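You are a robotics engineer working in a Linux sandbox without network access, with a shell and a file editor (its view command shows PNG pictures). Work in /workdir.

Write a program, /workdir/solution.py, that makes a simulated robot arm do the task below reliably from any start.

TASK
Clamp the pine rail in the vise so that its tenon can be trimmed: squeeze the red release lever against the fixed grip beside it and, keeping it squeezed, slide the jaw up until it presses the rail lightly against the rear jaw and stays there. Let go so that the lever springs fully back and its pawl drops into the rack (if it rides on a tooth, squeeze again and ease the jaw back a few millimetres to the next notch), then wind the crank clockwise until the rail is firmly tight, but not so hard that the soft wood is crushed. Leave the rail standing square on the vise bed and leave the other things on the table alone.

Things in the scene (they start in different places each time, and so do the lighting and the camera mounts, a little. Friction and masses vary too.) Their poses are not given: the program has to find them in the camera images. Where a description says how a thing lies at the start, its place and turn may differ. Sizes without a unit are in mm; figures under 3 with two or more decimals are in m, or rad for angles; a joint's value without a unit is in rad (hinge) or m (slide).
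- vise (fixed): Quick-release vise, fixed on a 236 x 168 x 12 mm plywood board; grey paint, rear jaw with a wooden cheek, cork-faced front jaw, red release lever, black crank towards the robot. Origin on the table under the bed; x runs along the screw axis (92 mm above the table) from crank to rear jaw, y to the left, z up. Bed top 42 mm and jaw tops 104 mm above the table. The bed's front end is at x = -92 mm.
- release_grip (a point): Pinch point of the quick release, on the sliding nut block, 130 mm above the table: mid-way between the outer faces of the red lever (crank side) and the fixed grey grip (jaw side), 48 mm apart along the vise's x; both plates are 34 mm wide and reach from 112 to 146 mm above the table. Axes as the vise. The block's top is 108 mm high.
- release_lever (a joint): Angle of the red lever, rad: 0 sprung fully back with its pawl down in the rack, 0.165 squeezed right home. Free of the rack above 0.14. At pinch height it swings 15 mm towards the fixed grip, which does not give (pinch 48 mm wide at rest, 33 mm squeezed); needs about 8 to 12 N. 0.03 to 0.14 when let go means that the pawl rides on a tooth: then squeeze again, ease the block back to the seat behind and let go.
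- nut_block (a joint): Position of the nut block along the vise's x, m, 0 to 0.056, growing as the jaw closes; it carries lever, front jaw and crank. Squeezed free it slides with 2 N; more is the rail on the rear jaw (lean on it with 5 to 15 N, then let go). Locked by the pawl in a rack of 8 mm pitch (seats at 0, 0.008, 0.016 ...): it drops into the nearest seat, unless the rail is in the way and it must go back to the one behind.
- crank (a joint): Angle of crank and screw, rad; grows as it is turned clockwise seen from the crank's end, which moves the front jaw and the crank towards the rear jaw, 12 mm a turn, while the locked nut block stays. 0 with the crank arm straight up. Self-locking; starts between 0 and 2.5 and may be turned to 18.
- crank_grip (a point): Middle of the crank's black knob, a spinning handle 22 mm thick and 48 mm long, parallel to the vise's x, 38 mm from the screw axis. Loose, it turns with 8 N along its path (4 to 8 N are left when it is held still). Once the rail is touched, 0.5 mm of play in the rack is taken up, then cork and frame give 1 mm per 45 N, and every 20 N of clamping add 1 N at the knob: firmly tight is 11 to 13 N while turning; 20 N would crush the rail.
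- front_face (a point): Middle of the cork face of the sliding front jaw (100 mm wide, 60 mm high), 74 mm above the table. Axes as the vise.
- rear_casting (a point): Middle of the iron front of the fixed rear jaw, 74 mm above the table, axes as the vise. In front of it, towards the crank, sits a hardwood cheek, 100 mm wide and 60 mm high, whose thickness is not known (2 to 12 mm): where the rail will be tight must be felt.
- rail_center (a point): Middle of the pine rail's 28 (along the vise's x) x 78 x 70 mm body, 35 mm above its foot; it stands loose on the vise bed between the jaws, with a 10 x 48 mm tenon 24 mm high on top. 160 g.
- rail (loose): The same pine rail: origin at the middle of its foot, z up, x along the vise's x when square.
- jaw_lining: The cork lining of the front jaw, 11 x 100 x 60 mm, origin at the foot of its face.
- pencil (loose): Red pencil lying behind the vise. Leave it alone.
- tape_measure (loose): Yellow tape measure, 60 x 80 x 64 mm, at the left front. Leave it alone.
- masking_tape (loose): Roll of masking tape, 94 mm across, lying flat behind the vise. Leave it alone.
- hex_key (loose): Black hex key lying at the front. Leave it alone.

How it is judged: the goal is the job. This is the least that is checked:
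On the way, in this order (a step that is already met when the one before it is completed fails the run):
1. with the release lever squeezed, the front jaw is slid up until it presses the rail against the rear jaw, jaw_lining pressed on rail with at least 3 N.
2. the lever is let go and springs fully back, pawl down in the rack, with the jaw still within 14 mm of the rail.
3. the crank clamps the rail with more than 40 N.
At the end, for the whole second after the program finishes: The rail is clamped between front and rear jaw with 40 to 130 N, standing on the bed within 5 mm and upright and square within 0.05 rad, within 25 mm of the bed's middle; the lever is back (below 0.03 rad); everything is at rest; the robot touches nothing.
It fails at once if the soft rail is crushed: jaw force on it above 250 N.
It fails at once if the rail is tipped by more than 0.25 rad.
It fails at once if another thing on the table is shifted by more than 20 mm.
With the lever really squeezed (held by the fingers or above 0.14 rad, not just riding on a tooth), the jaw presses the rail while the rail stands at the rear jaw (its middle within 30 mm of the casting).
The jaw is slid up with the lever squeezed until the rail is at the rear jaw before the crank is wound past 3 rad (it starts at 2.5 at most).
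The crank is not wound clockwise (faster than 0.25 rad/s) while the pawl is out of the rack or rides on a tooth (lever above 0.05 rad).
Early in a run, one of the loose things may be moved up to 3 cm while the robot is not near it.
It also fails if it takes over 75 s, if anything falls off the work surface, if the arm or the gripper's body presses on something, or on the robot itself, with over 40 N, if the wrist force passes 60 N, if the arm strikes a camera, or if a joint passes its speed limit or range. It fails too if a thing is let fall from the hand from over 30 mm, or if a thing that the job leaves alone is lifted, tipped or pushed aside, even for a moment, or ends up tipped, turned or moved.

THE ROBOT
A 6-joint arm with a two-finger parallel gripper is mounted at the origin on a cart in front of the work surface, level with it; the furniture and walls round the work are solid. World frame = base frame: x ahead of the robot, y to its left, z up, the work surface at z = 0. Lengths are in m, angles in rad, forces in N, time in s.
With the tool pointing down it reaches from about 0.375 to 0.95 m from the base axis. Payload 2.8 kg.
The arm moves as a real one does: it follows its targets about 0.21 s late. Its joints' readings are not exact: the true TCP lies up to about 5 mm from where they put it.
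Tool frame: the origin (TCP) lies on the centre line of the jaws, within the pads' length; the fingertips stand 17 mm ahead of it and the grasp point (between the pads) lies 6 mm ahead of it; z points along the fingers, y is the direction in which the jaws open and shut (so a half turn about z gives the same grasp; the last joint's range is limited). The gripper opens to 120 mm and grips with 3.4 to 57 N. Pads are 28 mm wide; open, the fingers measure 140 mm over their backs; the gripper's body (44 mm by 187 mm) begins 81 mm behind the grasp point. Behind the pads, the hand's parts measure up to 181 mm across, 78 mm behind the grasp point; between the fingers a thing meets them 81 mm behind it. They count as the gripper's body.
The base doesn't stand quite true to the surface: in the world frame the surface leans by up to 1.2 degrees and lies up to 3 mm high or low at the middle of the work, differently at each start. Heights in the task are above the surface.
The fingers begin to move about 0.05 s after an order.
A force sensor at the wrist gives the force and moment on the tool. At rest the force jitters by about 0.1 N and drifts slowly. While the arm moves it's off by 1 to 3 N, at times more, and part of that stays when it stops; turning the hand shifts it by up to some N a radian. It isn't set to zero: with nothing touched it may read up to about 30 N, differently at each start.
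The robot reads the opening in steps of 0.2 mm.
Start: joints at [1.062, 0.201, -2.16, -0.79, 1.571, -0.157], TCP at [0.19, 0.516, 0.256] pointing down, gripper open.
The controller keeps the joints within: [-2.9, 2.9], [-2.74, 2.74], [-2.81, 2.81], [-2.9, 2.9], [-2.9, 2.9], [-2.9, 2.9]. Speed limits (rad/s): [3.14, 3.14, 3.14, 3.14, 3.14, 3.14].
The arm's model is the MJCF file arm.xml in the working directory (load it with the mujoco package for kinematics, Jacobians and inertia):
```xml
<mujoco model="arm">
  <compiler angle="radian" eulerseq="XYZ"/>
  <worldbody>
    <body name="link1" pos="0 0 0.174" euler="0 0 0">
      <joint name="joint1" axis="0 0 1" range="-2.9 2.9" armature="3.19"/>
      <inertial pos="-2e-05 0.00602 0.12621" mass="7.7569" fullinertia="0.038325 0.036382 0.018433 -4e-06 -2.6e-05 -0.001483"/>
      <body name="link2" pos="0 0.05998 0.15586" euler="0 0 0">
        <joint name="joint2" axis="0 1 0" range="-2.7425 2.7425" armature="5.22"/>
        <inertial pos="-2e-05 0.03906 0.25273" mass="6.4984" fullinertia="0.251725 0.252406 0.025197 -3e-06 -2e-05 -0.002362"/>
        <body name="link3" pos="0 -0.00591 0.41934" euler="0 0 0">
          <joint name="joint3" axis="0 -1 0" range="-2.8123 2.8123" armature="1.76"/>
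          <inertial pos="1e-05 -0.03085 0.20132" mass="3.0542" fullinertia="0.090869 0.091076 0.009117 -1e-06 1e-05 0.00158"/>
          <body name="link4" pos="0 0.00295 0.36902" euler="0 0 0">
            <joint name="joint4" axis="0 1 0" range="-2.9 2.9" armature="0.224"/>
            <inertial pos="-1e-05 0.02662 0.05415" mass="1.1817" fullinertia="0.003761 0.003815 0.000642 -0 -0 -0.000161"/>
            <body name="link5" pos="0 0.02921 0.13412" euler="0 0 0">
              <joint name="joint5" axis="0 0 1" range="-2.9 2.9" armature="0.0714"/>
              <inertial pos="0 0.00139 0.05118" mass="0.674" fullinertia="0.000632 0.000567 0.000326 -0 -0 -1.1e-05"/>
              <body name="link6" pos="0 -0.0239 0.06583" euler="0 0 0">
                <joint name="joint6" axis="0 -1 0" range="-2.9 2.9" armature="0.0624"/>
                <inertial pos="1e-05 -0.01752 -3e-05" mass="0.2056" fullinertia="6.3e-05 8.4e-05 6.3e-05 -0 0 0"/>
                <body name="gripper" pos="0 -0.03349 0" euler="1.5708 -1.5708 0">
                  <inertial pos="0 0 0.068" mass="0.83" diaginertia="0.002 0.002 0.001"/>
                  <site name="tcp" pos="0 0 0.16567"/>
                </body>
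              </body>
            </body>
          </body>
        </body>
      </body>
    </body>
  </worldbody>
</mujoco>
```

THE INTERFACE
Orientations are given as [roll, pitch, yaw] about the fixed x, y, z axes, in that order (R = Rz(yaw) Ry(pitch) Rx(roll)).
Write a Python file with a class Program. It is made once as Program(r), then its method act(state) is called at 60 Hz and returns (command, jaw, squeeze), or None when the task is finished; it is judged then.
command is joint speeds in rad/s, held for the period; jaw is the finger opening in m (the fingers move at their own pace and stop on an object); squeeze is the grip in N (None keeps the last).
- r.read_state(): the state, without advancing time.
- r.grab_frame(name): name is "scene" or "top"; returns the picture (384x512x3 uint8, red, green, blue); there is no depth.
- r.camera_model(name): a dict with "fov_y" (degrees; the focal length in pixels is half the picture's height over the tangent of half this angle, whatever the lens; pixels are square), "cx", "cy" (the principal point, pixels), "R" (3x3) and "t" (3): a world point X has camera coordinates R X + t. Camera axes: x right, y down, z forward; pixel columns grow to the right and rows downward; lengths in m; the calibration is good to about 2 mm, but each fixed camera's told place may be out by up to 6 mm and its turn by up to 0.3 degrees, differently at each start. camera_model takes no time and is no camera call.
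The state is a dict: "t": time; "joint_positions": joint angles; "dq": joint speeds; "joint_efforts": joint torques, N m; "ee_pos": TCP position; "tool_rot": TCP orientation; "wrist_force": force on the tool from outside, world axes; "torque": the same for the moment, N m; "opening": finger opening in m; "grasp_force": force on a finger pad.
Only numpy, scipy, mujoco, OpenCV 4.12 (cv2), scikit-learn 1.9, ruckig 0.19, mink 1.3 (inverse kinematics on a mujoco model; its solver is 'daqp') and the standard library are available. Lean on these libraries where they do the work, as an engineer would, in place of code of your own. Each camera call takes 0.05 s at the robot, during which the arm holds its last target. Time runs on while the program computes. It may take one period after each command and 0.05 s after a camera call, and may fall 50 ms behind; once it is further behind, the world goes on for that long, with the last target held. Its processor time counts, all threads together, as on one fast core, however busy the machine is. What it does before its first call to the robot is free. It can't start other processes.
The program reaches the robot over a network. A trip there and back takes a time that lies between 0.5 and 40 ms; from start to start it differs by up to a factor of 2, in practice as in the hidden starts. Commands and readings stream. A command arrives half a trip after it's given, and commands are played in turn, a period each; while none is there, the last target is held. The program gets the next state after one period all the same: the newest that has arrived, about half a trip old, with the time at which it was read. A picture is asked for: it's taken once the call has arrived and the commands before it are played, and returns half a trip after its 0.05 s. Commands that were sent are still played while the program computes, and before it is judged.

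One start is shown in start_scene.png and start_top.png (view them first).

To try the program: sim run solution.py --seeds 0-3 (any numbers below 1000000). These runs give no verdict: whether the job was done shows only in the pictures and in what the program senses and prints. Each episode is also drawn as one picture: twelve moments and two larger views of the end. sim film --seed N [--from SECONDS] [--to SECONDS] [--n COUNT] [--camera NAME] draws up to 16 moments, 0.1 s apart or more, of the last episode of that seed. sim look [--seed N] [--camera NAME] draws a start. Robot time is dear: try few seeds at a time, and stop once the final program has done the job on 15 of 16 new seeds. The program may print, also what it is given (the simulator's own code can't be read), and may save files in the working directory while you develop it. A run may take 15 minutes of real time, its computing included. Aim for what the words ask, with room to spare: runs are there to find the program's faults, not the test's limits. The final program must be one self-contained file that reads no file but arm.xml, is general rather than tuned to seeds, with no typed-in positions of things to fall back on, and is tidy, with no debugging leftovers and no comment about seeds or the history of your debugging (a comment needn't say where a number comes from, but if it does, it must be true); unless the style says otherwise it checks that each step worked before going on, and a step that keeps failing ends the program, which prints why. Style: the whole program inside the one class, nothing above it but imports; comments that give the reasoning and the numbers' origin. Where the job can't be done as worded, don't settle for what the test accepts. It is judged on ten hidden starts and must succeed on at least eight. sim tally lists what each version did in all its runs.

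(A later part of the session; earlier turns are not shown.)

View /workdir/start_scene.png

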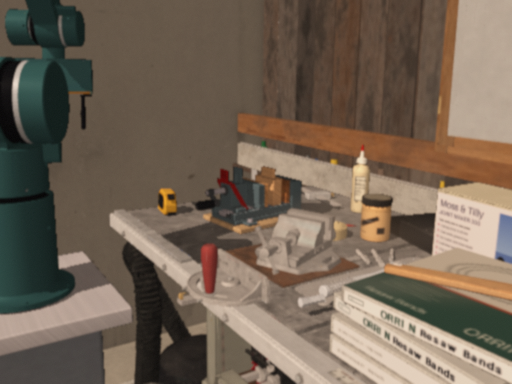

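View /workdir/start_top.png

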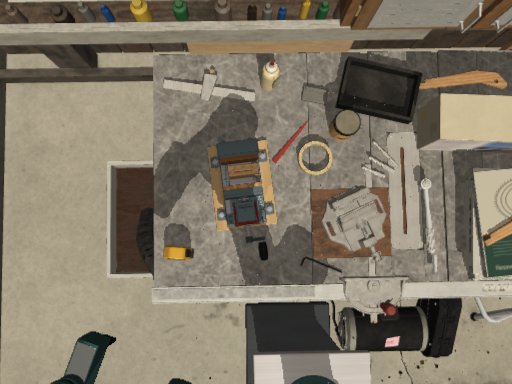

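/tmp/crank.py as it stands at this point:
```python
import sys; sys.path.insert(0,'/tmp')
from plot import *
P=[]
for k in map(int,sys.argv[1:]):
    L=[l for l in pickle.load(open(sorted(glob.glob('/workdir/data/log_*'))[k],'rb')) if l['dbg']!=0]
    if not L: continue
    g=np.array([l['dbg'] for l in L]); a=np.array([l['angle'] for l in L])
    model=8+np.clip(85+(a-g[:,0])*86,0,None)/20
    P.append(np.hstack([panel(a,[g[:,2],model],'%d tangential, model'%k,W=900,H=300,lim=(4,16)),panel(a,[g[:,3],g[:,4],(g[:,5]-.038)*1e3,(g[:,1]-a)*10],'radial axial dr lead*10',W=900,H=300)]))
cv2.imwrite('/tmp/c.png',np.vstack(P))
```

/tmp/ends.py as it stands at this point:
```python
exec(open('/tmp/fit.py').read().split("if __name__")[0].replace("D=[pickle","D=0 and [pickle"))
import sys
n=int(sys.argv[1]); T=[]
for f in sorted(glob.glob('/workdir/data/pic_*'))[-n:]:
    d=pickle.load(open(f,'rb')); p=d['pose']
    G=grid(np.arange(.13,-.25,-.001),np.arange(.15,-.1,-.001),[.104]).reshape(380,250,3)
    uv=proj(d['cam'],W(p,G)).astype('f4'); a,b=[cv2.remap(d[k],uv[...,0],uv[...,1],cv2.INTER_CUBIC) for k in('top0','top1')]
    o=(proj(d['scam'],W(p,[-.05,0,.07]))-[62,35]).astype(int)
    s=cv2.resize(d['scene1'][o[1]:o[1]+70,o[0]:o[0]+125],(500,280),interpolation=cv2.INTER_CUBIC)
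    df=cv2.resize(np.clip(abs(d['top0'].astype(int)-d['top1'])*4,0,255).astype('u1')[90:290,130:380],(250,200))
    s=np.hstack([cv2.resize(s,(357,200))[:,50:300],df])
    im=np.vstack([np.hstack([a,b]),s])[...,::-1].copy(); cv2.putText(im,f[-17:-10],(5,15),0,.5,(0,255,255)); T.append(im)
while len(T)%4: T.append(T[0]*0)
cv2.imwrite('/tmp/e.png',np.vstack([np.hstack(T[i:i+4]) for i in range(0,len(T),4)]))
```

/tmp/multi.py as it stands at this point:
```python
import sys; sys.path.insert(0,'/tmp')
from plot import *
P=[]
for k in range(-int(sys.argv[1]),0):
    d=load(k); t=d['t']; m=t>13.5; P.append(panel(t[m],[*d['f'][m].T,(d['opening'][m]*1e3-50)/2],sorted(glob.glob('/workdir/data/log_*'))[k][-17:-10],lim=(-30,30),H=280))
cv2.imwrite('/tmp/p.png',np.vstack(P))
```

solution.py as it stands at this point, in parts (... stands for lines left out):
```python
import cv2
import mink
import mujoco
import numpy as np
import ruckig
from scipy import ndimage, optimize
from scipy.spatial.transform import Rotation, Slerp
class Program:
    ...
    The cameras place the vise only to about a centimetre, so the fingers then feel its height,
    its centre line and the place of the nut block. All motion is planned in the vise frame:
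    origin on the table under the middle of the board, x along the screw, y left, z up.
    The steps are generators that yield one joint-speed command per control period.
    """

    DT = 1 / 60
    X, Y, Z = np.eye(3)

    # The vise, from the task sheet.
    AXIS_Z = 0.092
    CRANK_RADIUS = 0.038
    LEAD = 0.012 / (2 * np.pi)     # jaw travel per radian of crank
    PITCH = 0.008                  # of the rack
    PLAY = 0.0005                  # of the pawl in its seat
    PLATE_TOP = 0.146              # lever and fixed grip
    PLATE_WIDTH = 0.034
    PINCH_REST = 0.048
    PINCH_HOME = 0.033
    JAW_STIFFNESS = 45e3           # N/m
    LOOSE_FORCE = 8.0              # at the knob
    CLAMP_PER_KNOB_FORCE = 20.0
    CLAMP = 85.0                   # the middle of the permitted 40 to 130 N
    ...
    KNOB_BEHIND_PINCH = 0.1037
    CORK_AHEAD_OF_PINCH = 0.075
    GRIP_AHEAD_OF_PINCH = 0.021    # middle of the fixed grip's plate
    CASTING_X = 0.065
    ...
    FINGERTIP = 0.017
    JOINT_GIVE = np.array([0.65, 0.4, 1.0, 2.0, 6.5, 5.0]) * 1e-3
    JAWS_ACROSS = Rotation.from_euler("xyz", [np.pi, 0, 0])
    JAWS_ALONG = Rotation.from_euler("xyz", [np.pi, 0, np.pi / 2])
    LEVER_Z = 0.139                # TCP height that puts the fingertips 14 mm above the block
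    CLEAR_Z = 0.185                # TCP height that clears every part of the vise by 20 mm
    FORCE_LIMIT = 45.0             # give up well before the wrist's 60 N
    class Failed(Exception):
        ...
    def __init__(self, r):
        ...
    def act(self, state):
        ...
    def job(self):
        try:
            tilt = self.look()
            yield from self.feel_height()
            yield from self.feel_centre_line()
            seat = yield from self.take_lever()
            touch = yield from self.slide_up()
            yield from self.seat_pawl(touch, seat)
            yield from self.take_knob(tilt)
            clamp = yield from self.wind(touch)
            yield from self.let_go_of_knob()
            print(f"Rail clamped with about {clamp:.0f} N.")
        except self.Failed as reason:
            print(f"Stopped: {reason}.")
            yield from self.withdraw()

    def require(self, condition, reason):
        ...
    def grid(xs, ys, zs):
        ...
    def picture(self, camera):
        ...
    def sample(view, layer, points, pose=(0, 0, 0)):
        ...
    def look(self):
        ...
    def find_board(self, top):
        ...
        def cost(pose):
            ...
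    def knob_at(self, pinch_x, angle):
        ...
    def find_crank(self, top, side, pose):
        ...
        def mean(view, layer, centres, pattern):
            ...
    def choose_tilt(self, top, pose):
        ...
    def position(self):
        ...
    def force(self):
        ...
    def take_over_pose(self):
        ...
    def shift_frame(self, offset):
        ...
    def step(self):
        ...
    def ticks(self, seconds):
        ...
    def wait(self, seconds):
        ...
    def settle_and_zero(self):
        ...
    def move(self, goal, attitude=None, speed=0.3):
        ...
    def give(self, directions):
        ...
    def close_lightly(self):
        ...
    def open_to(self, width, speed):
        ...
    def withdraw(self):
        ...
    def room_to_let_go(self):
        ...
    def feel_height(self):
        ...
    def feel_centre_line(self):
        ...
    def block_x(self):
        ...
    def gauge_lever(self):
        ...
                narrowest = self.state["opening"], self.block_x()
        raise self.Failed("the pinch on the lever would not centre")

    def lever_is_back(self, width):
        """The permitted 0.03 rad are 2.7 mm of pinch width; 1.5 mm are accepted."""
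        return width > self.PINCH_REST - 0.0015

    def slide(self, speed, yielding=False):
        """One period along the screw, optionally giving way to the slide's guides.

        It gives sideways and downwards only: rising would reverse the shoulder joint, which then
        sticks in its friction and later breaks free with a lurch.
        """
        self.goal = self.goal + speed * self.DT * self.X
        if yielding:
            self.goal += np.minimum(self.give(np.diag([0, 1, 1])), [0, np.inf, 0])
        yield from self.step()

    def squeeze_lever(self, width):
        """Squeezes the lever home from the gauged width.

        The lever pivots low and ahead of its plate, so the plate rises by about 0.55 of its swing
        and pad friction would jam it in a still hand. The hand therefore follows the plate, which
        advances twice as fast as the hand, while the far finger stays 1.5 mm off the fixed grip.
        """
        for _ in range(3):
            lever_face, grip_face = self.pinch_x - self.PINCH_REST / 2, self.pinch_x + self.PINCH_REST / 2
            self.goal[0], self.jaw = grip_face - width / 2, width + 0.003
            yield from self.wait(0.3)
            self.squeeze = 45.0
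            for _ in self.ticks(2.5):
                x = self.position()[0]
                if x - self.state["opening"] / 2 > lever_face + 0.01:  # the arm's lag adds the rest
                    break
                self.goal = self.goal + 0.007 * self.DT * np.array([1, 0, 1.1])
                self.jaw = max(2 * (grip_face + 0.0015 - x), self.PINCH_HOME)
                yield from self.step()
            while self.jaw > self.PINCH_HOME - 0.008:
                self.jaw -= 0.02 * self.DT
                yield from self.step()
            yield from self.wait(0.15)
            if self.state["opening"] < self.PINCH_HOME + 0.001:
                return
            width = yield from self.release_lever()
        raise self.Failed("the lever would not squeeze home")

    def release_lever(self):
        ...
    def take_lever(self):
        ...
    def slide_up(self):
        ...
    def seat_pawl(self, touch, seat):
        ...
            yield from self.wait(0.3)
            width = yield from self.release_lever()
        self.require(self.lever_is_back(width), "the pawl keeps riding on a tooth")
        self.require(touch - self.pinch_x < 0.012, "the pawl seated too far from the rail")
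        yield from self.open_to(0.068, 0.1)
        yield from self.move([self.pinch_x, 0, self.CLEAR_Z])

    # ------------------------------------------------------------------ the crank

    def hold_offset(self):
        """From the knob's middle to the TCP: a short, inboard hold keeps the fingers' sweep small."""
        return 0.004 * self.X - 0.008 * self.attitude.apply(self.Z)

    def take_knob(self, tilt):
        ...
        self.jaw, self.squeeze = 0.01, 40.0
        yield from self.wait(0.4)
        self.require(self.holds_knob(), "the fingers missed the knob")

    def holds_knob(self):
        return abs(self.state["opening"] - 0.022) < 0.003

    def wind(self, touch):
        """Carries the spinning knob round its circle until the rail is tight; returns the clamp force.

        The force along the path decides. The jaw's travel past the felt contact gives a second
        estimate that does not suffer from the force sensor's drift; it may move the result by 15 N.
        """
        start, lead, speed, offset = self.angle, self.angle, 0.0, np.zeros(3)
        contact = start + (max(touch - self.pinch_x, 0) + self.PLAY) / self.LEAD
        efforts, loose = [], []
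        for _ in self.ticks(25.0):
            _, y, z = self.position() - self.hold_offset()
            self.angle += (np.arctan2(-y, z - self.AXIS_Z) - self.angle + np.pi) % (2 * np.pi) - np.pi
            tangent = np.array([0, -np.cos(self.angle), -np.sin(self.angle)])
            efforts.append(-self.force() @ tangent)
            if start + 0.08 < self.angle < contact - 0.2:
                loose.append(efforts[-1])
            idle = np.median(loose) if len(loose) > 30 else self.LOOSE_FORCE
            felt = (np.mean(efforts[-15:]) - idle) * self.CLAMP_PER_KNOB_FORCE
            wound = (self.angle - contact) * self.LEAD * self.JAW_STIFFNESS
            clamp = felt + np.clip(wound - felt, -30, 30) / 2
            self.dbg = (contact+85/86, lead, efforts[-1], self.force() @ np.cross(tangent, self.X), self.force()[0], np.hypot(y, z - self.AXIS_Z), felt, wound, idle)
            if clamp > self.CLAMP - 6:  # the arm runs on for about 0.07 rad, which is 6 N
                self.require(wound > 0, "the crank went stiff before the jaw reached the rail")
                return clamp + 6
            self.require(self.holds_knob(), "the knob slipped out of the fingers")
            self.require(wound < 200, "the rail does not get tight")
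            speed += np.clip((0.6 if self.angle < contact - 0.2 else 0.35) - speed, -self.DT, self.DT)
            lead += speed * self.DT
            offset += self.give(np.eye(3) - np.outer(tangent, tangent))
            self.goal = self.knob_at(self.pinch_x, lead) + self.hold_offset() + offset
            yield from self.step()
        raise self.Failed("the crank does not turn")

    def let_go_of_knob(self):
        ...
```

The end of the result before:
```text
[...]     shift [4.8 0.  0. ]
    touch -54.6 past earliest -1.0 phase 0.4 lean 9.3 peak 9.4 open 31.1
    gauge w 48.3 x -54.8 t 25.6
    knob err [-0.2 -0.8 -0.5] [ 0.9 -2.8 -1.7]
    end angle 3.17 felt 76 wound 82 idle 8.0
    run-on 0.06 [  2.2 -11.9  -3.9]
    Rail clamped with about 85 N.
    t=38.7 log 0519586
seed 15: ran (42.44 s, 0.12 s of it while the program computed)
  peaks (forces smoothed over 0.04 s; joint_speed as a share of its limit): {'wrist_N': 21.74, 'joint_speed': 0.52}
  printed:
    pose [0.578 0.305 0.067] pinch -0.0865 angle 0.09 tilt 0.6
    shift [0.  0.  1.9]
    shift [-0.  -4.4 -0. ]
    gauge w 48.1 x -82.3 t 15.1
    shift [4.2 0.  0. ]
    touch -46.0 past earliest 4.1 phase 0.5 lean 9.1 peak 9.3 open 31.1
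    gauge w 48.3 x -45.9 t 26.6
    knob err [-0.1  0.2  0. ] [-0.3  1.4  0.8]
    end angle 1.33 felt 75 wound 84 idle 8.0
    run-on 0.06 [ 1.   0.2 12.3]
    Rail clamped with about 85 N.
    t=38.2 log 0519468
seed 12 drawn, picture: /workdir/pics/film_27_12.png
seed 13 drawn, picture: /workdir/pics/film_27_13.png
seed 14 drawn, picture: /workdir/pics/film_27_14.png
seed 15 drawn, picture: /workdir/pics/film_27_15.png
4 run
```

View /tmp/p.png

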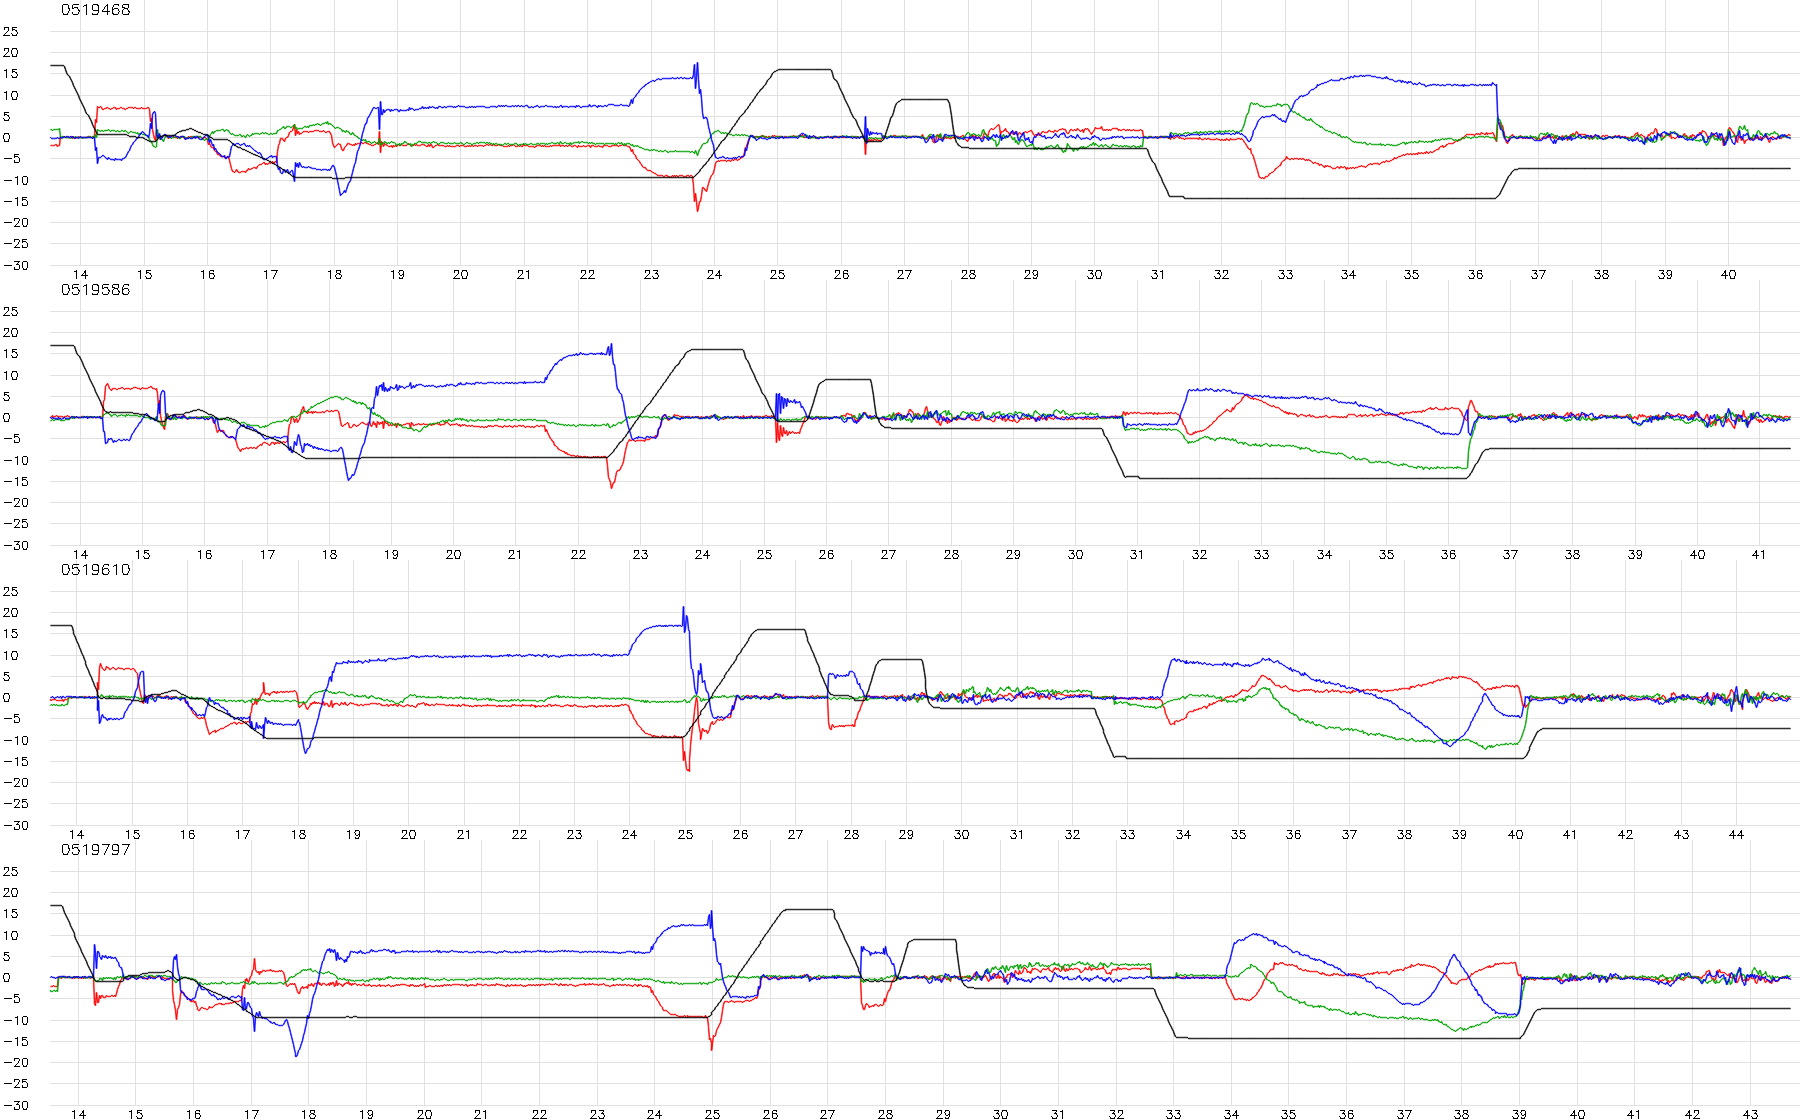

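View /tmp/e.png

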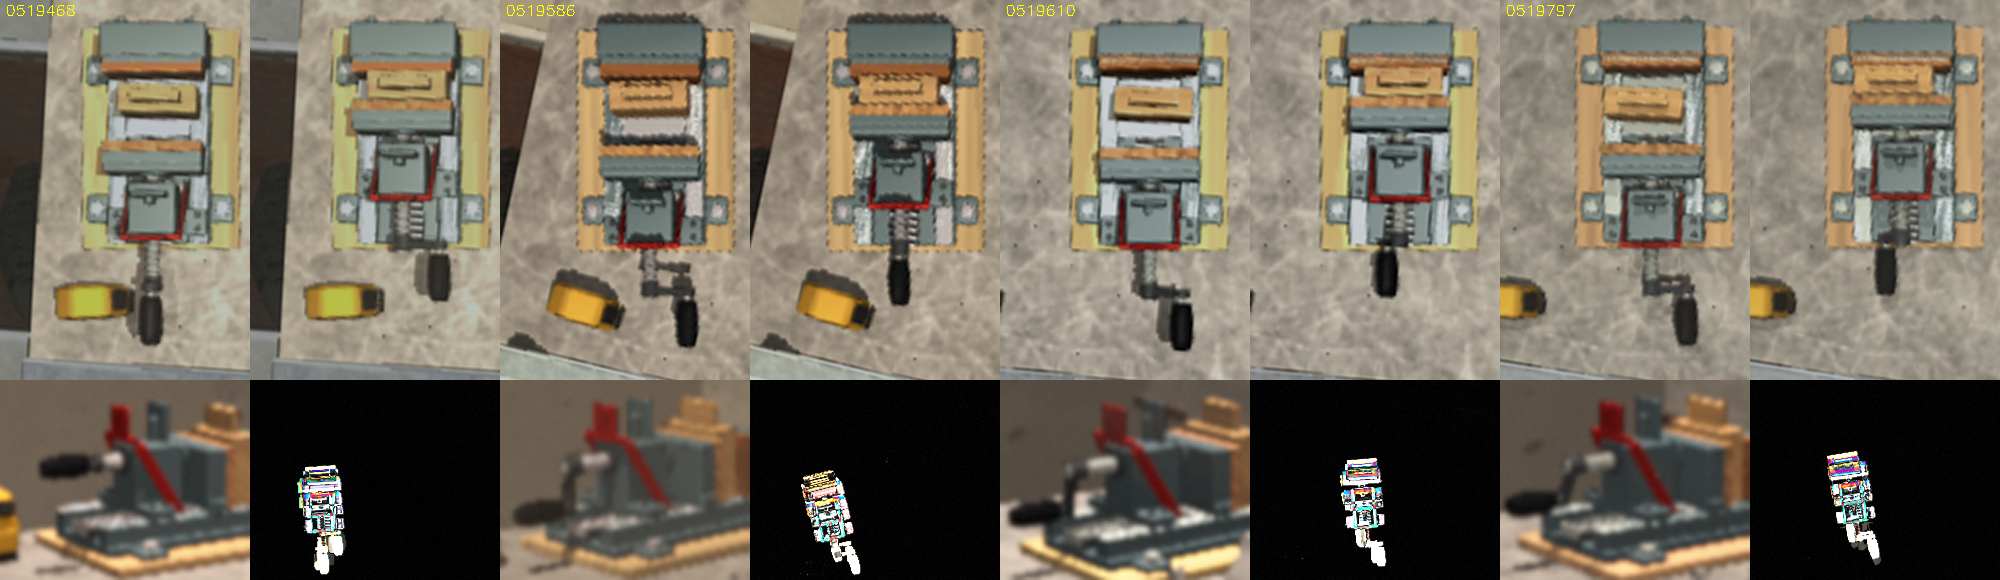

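```bash
cd /workdir; cat > prewind.py <<'E'

_B2 = Program
class Program(_B2):
    def take_lever(s):
        yield from s.take_knob(0.0)
        d=1.0 if s.angle<0.15 else 2.3
        off=np.zeros(3); off[1]=0
        for a in np.arange(s.angle,s.angle+d+0.08,0.8*s.DT):
            t=np.array([0,-np.cos(a),-np.sin(a)]); off+=s.give(np.eye(3)-np.outer(t,t))
            s.goal=s.knob_at(s.pinch_x,a)+s.hold_offset()+off
            yield from s.step()
        yield from s.wait(.4)
        _,y,z=s.position()-s.hold_offset(); s.angle=np.arctan2(-y,z-s.AXIS_Z); print('prewound',s.angle)
        yield from s.withdraw(); s.jaw=0.084
        return (yield from super().take_lever())
E
cat solution.py logmix.py prewind.py > dev2.py; sim run dev2.py --seeds 3; sim run dev2.py --seeds 15; python /tmp/crank.py -2 -1; python /tmp/ends.py 2;python /tmp/multi.py 2
```

View /tmp/p.png

View /tmp/e.png

View /tmp/c.png

```text
seed 3: ran (65.21 s, 0.2 s of it while the program computed)
  peaks (forces smoothed over 0.04 s; joint_speed as a share of its limit): {'wrist_N': 25.58, 'joint_speed': 0.52}
  printed:
    pose [0.611 0.2   0.054] pinch -0.0875 angle 0.24 tilt 0.0
    shift [-0. -0. -1.]
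    shift [0. 5. 0.]
    prewound 2.5512070220997494
    run-on 0.00 [ 0.3 -5.9  5.5]
    gauge w 48.5 x -84.4 t 24.6
    shift [3.1 0.  0. ]
    touch -50.7 past earliest 4.2 phase 4.8 lean 9.2 peak 9.4 open 31.1
    gauge w 37.2 x -50.1 t 36.9
    gauge w 48.5 x -55.5 t 45.4
    knob err [-0.1 -0.5 -0.1] [-0.3 -1.7  0.2]
    end angle 6.21 felt 82 wound 77 idle 8.5
    run-on 0.07 [-1.3 12.8  2.3]
    Rail clamped with about 85 N.
    t=61.0 log 0612288
seed 3 drawn, picture: /workdir/pics/film_28_3.png
1 run
seed 15: ran (48.23 s, 0.14 s of it while the program computed)
  peaks (forces smoothed over 0.04 s; joint_speed as a share of its limit): {'wrist_N': 26.96, 'joint_speed': 0.53}
  printed:
    pose [0.578 0.305 0.067] pinch -0.0865 angle 0.09 tilt 0.6
    shift [0.  0.  1.9]
    shift [-0.  -4.4 -0. ]
    prewound 1.0974514240401585
    run-on 0.00 [-0.8  2.1  7.8]
    gauge w 48.1 x -82.3 t 22.2
    shift [4.2 0.  0. ]
    touch -48.0 past earliest 4.1 phase 6.5 lean 9.0 peak 9.1 open 31.1
    gauge w 48.1 x -46.8 t 34.0
    knob err [-0.2 -0.5 -0.5] [ 0.6 -3.  -2.1]
    end angle 1.56 felt 94 wound 17 idle 8.0
    run-on 0.06 [-3.3 -4.2 13. ]
    Rail clamped with about 85 N.
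    t=44.0 log 0694248
seed 15 drawn, picture: /workdir/pics/film_29_15.png
1 run
```

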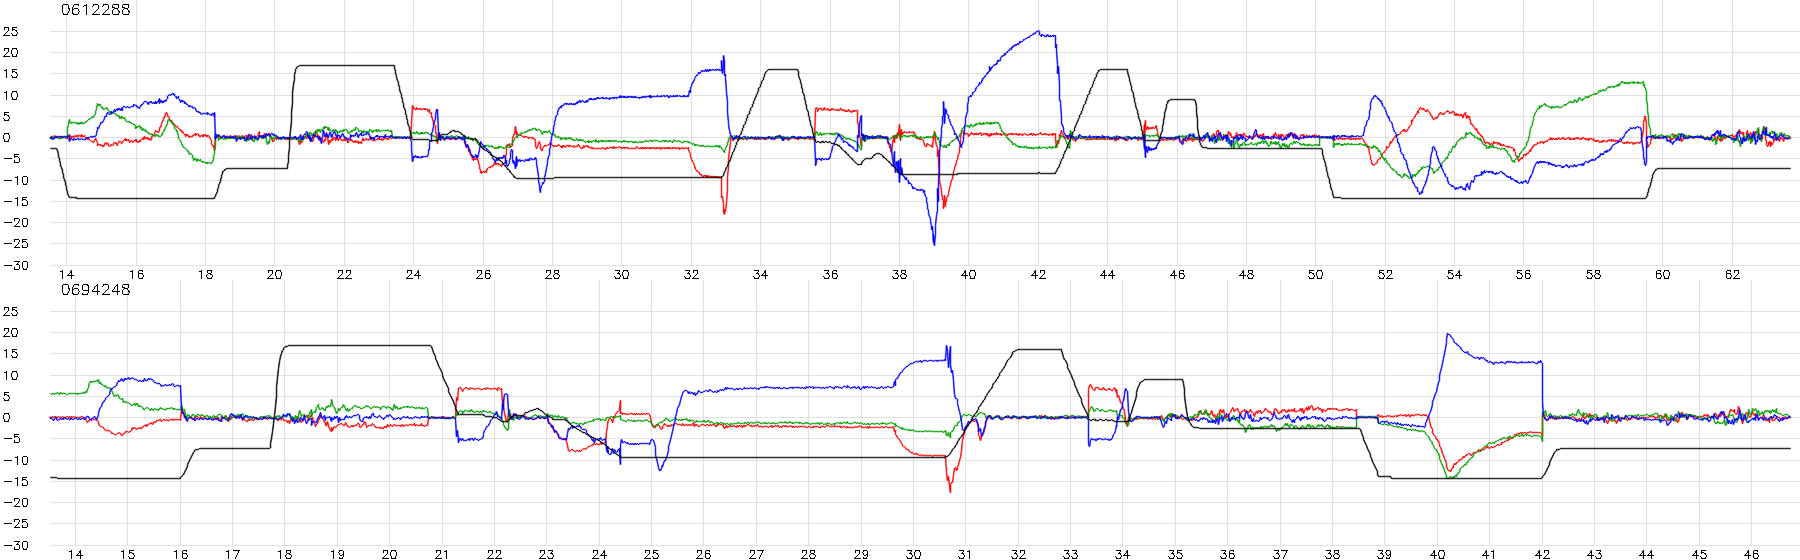

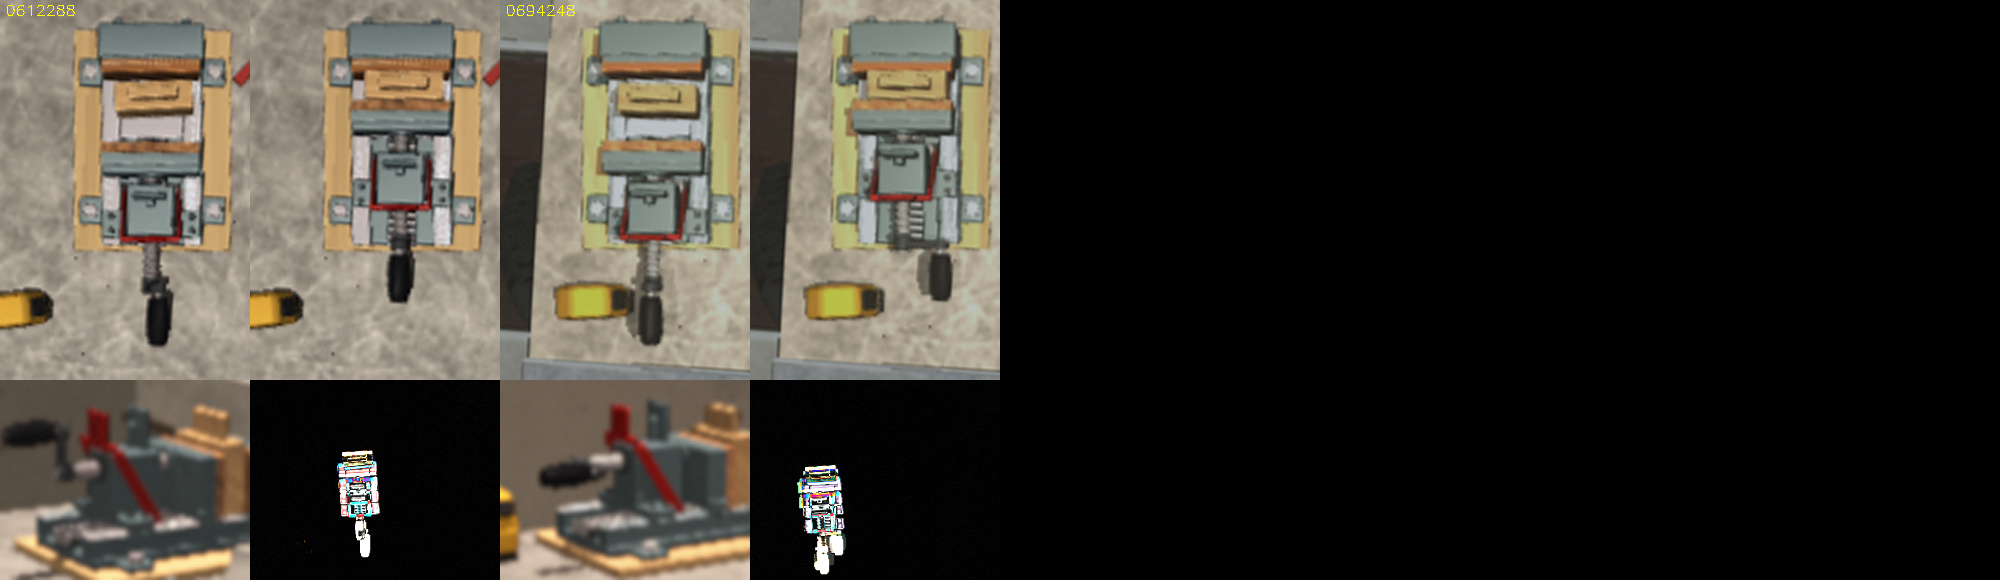

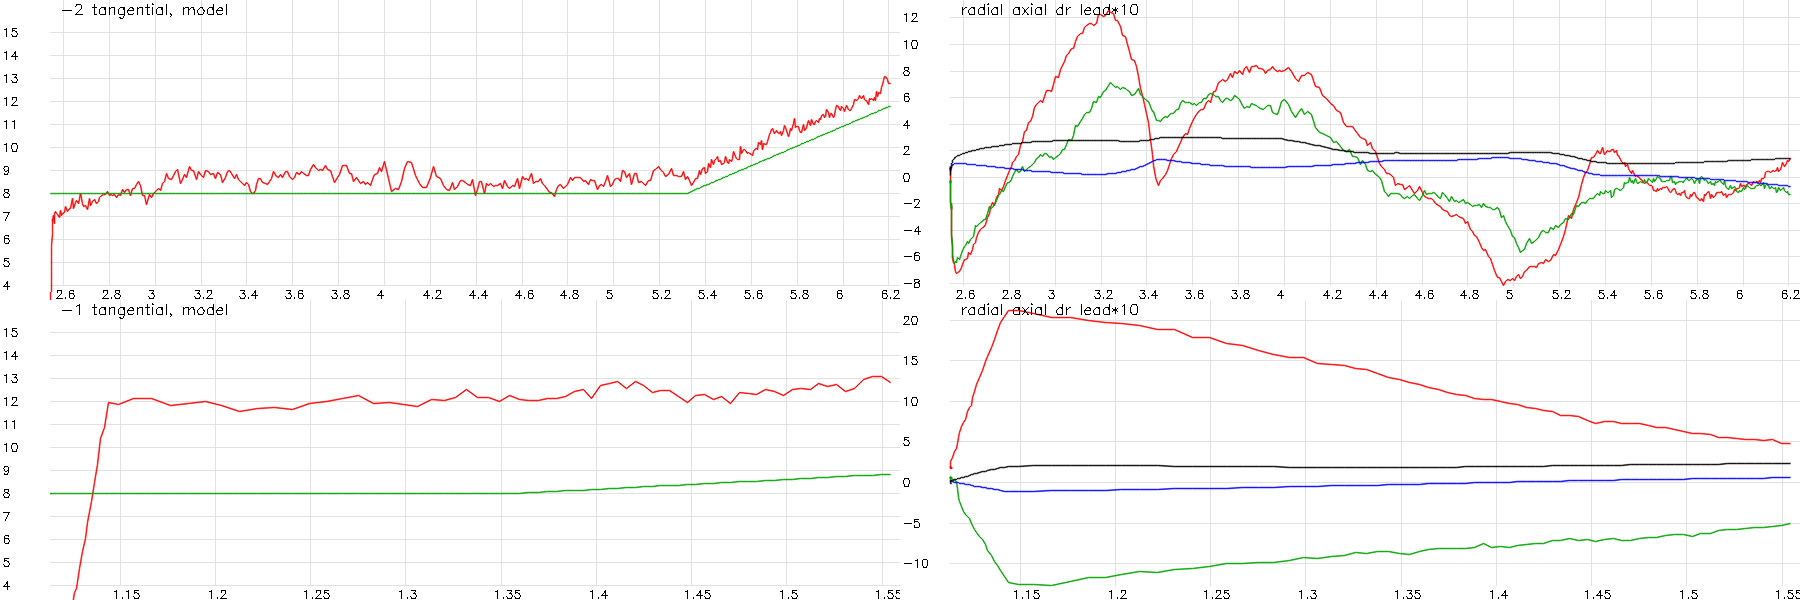

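```bash
cd /workdir; python - <<'E'
s=open('solution.py').read()
def between(a,b,new):
    global s
    i=s.index(a); j=s.index(b,i) if b else len(s); s=s[:i]+new+s[j:]
def rep(a,b):
    global s
    assert s.count(a)==1,a; s=s.replace(a,b)
between("    def slide(self","    def squeeze_lever",'')
rep('''            seat = yield from self.take_lever()
            touch = yield from self.slide_up()
            yield from self.seat_pawl(touch, seat)
            yield from self.take_knob(tilt)
            clamp = yield from self.wind(touch)
''','''            yield from self.take_lever()
            touch = yield from self.slide_up()
            gap = yield from self.lock_block(touch)
            yield from self.take_knob(tilt)
            clamp = yield from self.wind(gap)
''')
between("    def take_lever","    # ------------------------------------------------------------------ the crank",'''    def release_at(self, seat):
        """Eases the freed block to a seat and lets go there; returns the pinch width."""
        side = np.sign(seat - self.block_x())
        for _ in self.ticks(4.0):
            left = side * (seat - self.block_x())
            if left < 0.0005:  # the arm's lag covers the rest
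                break
            speed = side * np.clip(2 * left, 0.002, 0.006)
            self.goal = self.goal + speed * self.DT * self.X + self.give(self.ACROSS_SLIDE)
            yield from self.step()
        yield from self.wait(0.3)
        return (yield from self.release_lever())

    def seat_pawl(self, width, seat):
        """While the pawl rides on a tooth, squeezes again and takes the block to the seat."""
        for _ in range(2):
            if not self.lever_is_back(width):
                yield from self.squeeze_lever(width)
                width = yield from self.release_at(seat)
        self.require(self.lever_is_back(width), "the pawl keeps riding on a tooth")

    def take_lever(self):
        """Feels where the block is seated, which also locates the rack, and squeezes the lever."""
        x = self.pinch_x + 0.002  # leaves the near finger 16 mm to both lever and crank arm
        yield from self.move([x, 0, self.CLEAR_Z], self.JAWS_ALONG)
        yield from self.move([x, 0, self.LEVER_Z], speed=0.06)
        yield from self.settle_and_zero()
        width, block = yield from self.gauge_lever()
        self.shift_frame((block - self.pinch_x) * self.X)
        yield from self.seat_pawl(width, self.pinch_x + self.PITCH / 2)  # a tooth is mid-way between seats
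        yield from self.squeeze_lever(self.PINCH_REST)

    def slide_up(self):
        """Leans the jaw on the rail; returns the block position at which the rail is just held."""
        # The rail is 28 mm thick and the cheek 2 to 12 mm, which brackets the contact.
        earliest = self.CASTING_X - 0.012 - 0.028 - self.CORK_AHEAD_OF_PINCH - self.LEAD * self.angle
        leaning = 0
        for _ in self.ticks(16.0):
            push = -self.force()[0]
            self.require(self.block_x() < earliest + 0.02, "the jaw did not meet the rail")
            # Sliding takes 2 N. The arm's lag adds some 5 N after a contact at 3 mm/s, so slowing
            # down at 4 N ends the push inside the 5 to 15 N asked for.
            if push > 4.0:
                speed = 0.0008 if push < 7.5 else 0.0
            else:
                speed = 0.015 if self.block_x() < earliest - 0.008 else 0.003
                # Give sideways and downwards only: rising would reverse the shoulder joint,
                # which then sticks in its friction and later breaks free with a lurch.
                self.goal = self.goal + np.minimum(self.give(self.ACROSS_SLIDE), [0, np.inf, 0])
            self.goal = self.goal + speed * self.DT * self.X
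            yield from self.step()
            leaning = leaning + 1 if push > 7.0 else 0
            if leaning * self.DT > 0.7:
                self.require(self.block_x() > earliest - 0.008, "the jaw stuck short of the rear jaw")
                self.require(self.state["opening"] < self.PINCH_HOME + 0.002, "the lever slipped while sliding")
                return self.block_x() - (push - 2.0) / self.JAW_STIFFNESS
        raise self.Failed("the jaw would not stay pressed on the rail")

    def lock_block(self, touch):
        """Lets the pawl into the rack; returns the jaw travel left before the rail is loaded."""
        first_seat = self.pinch_x
        past_seat = (touch - first_seat) % self.PITCH
        behind = touch - past_seat
        # If the nearest seat is ahead, the rail is in its way: the pawl would ride on the tooth,
        # or wedge itself in and load the rail by 45 N per mm. Go to the seat behind at once.
        if self.PITCH / 2 < past_seat < self.PITCH - self.PLAY:
            width = yield from self.release_at(behind)
        else:
            width = yield from self.release_lever()
        yield from self.seat_pawl(width, behind)
        seat = first_seat + self.PITCH * round((self.pinch_x - first_seat) / self.PITCH)
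        self.require(touch - seat < 0.012, "the pawl seated too far from the rail")
        yield from self.open_to(0.068, 0.1)
        yield from self.move([self.pinch_x, 0, self.CLEAR_Z])
        return touch - seat + self.PLAY / 2  # under load the block sits at the back of its play

''')
rep("def wind(self, touch)","def wind(self, gap)")
rep("contact = start + (max(touch - self.pinch_x, 0) + self.PLAY) / self.LEAD","contact = start + gap / self.LEAD")
rep("    X, Y, Z = np.eye(3)\n","    X, Y, Z = np.eye(3)\n    ACROSS_SLIDE = np.diag([0, 1, 1])\n")
open('solution.py','w').write(s)
s=open('prewind.py').read()
s=s.replace("d=1.0 if s.angle<0.15 else 2.3","d=1.0 if s.angle<0.15 else 0.0")
open('prewind.py','w').write(s)
open('fake.py','w').write('''
_B2 = Program
class Program(_B2):
    n=0
    def lever_is_back(s,w):
        s.n+=1
        return s.n>1 and super().lever_is_back(w)
    def seat_pawl(s,w,seat):
        if s.n==0:
            s.n=1
            yield from s.squeeze_lever(w); w=yield from s.release_at(s.pinch_x+0.004); seat=s.pinch_x+0.004; s.n=5
        yield from super().seat_pawl(w,seat)
''')
E
cat solution.py logmix.py prewind.py > dev2.py; cat solution.py logmix.py fake.py > dev3.py; sim run dev2.py --seeds 15; sim run dev3.py --seeds 6; python /tmp/crank.py -2 -1; python /tmp/ends.py 2;python /tmp/multi.py 2
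```

View /tmp/p.png

View /tmp/e.png

View /tmp/c.png

```text
seed 15: ran (56.29 s, 0.16 s of it while the program computed)
  peaks (forces smoothed over 0.04 s; joint_speed as a share of its limit): {'wrist_N': 22.18, 'joint_speed': 0.53}
  printed:
    pose [0.578 0.305 0.067] pinch -0.0865 angle 0.09 tilt 0.6
    shift [0.  0.  1.9]
    shift [-0.  -4.4 -0. ]
    prewound 1.0974514240401585
    run-on 0.00 [-0.8  2.1  7.8]
    gauge w 48.1 x -82.3 t 22.2
    shift [4.2 0.  0. ]
    touch -48.0 past earliest 4.1 phase 6.5 lean 9.0 peak 9.3 open 31.1
    gauge w 48.3 x -54.4 t 35.5
    knob err [-0.2 -0.5 -0.5] [ 0.3 -2.  -1.1]
    end angle 5.48 felt 83 wound 75 idle 8.1
    run-on 0.07 [-0.1  8.7 -9.2]
    Rail clamped with about 85 N.
    t=52.1 log 0826142
seed 15 drawn, picture: /workdir/pics/film_30_15.png
1 run
seed 6: ran (48.83 s, 0.12 s of it while the program computed)
  peaks (forces smoothed over 0.04 s; joint_speed as a share of its limit): {'wrist_N': 19.72, 'joint_speed': 0.53}
  printed:
    pose [0.582 0.19  0.272] pinch -0.0855 angle 0.78 tilt 0.0
    shift [0.  0.  6.2]
    shift [0. 1. 0.]
    gauge w 48.3 x -80.7 t 14.8
    shift [4.8 0.  0. ]
    gauge w 48.1 x -77.6 t 21.9
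    touch -45.6 past earliest 5.9 phase 8.0 lean 9.1 peak 9.4 open 31.3
    gauge w 48.1 x -45.5 t 33.3
    knob err [-0.1  0.2 -0.1] [ 1.4  3.4 -0.4]
    end angle 1.85 felt 76 wound 82 idle 8.0
    run-on 0.06 [-0.3 -0.9 12.8]
    Rail clamped with about 85 N.
    t=44.5 log 0906324
seed 6 drawn, picture: /workdir/pics/film_31_6.png
1 run
```

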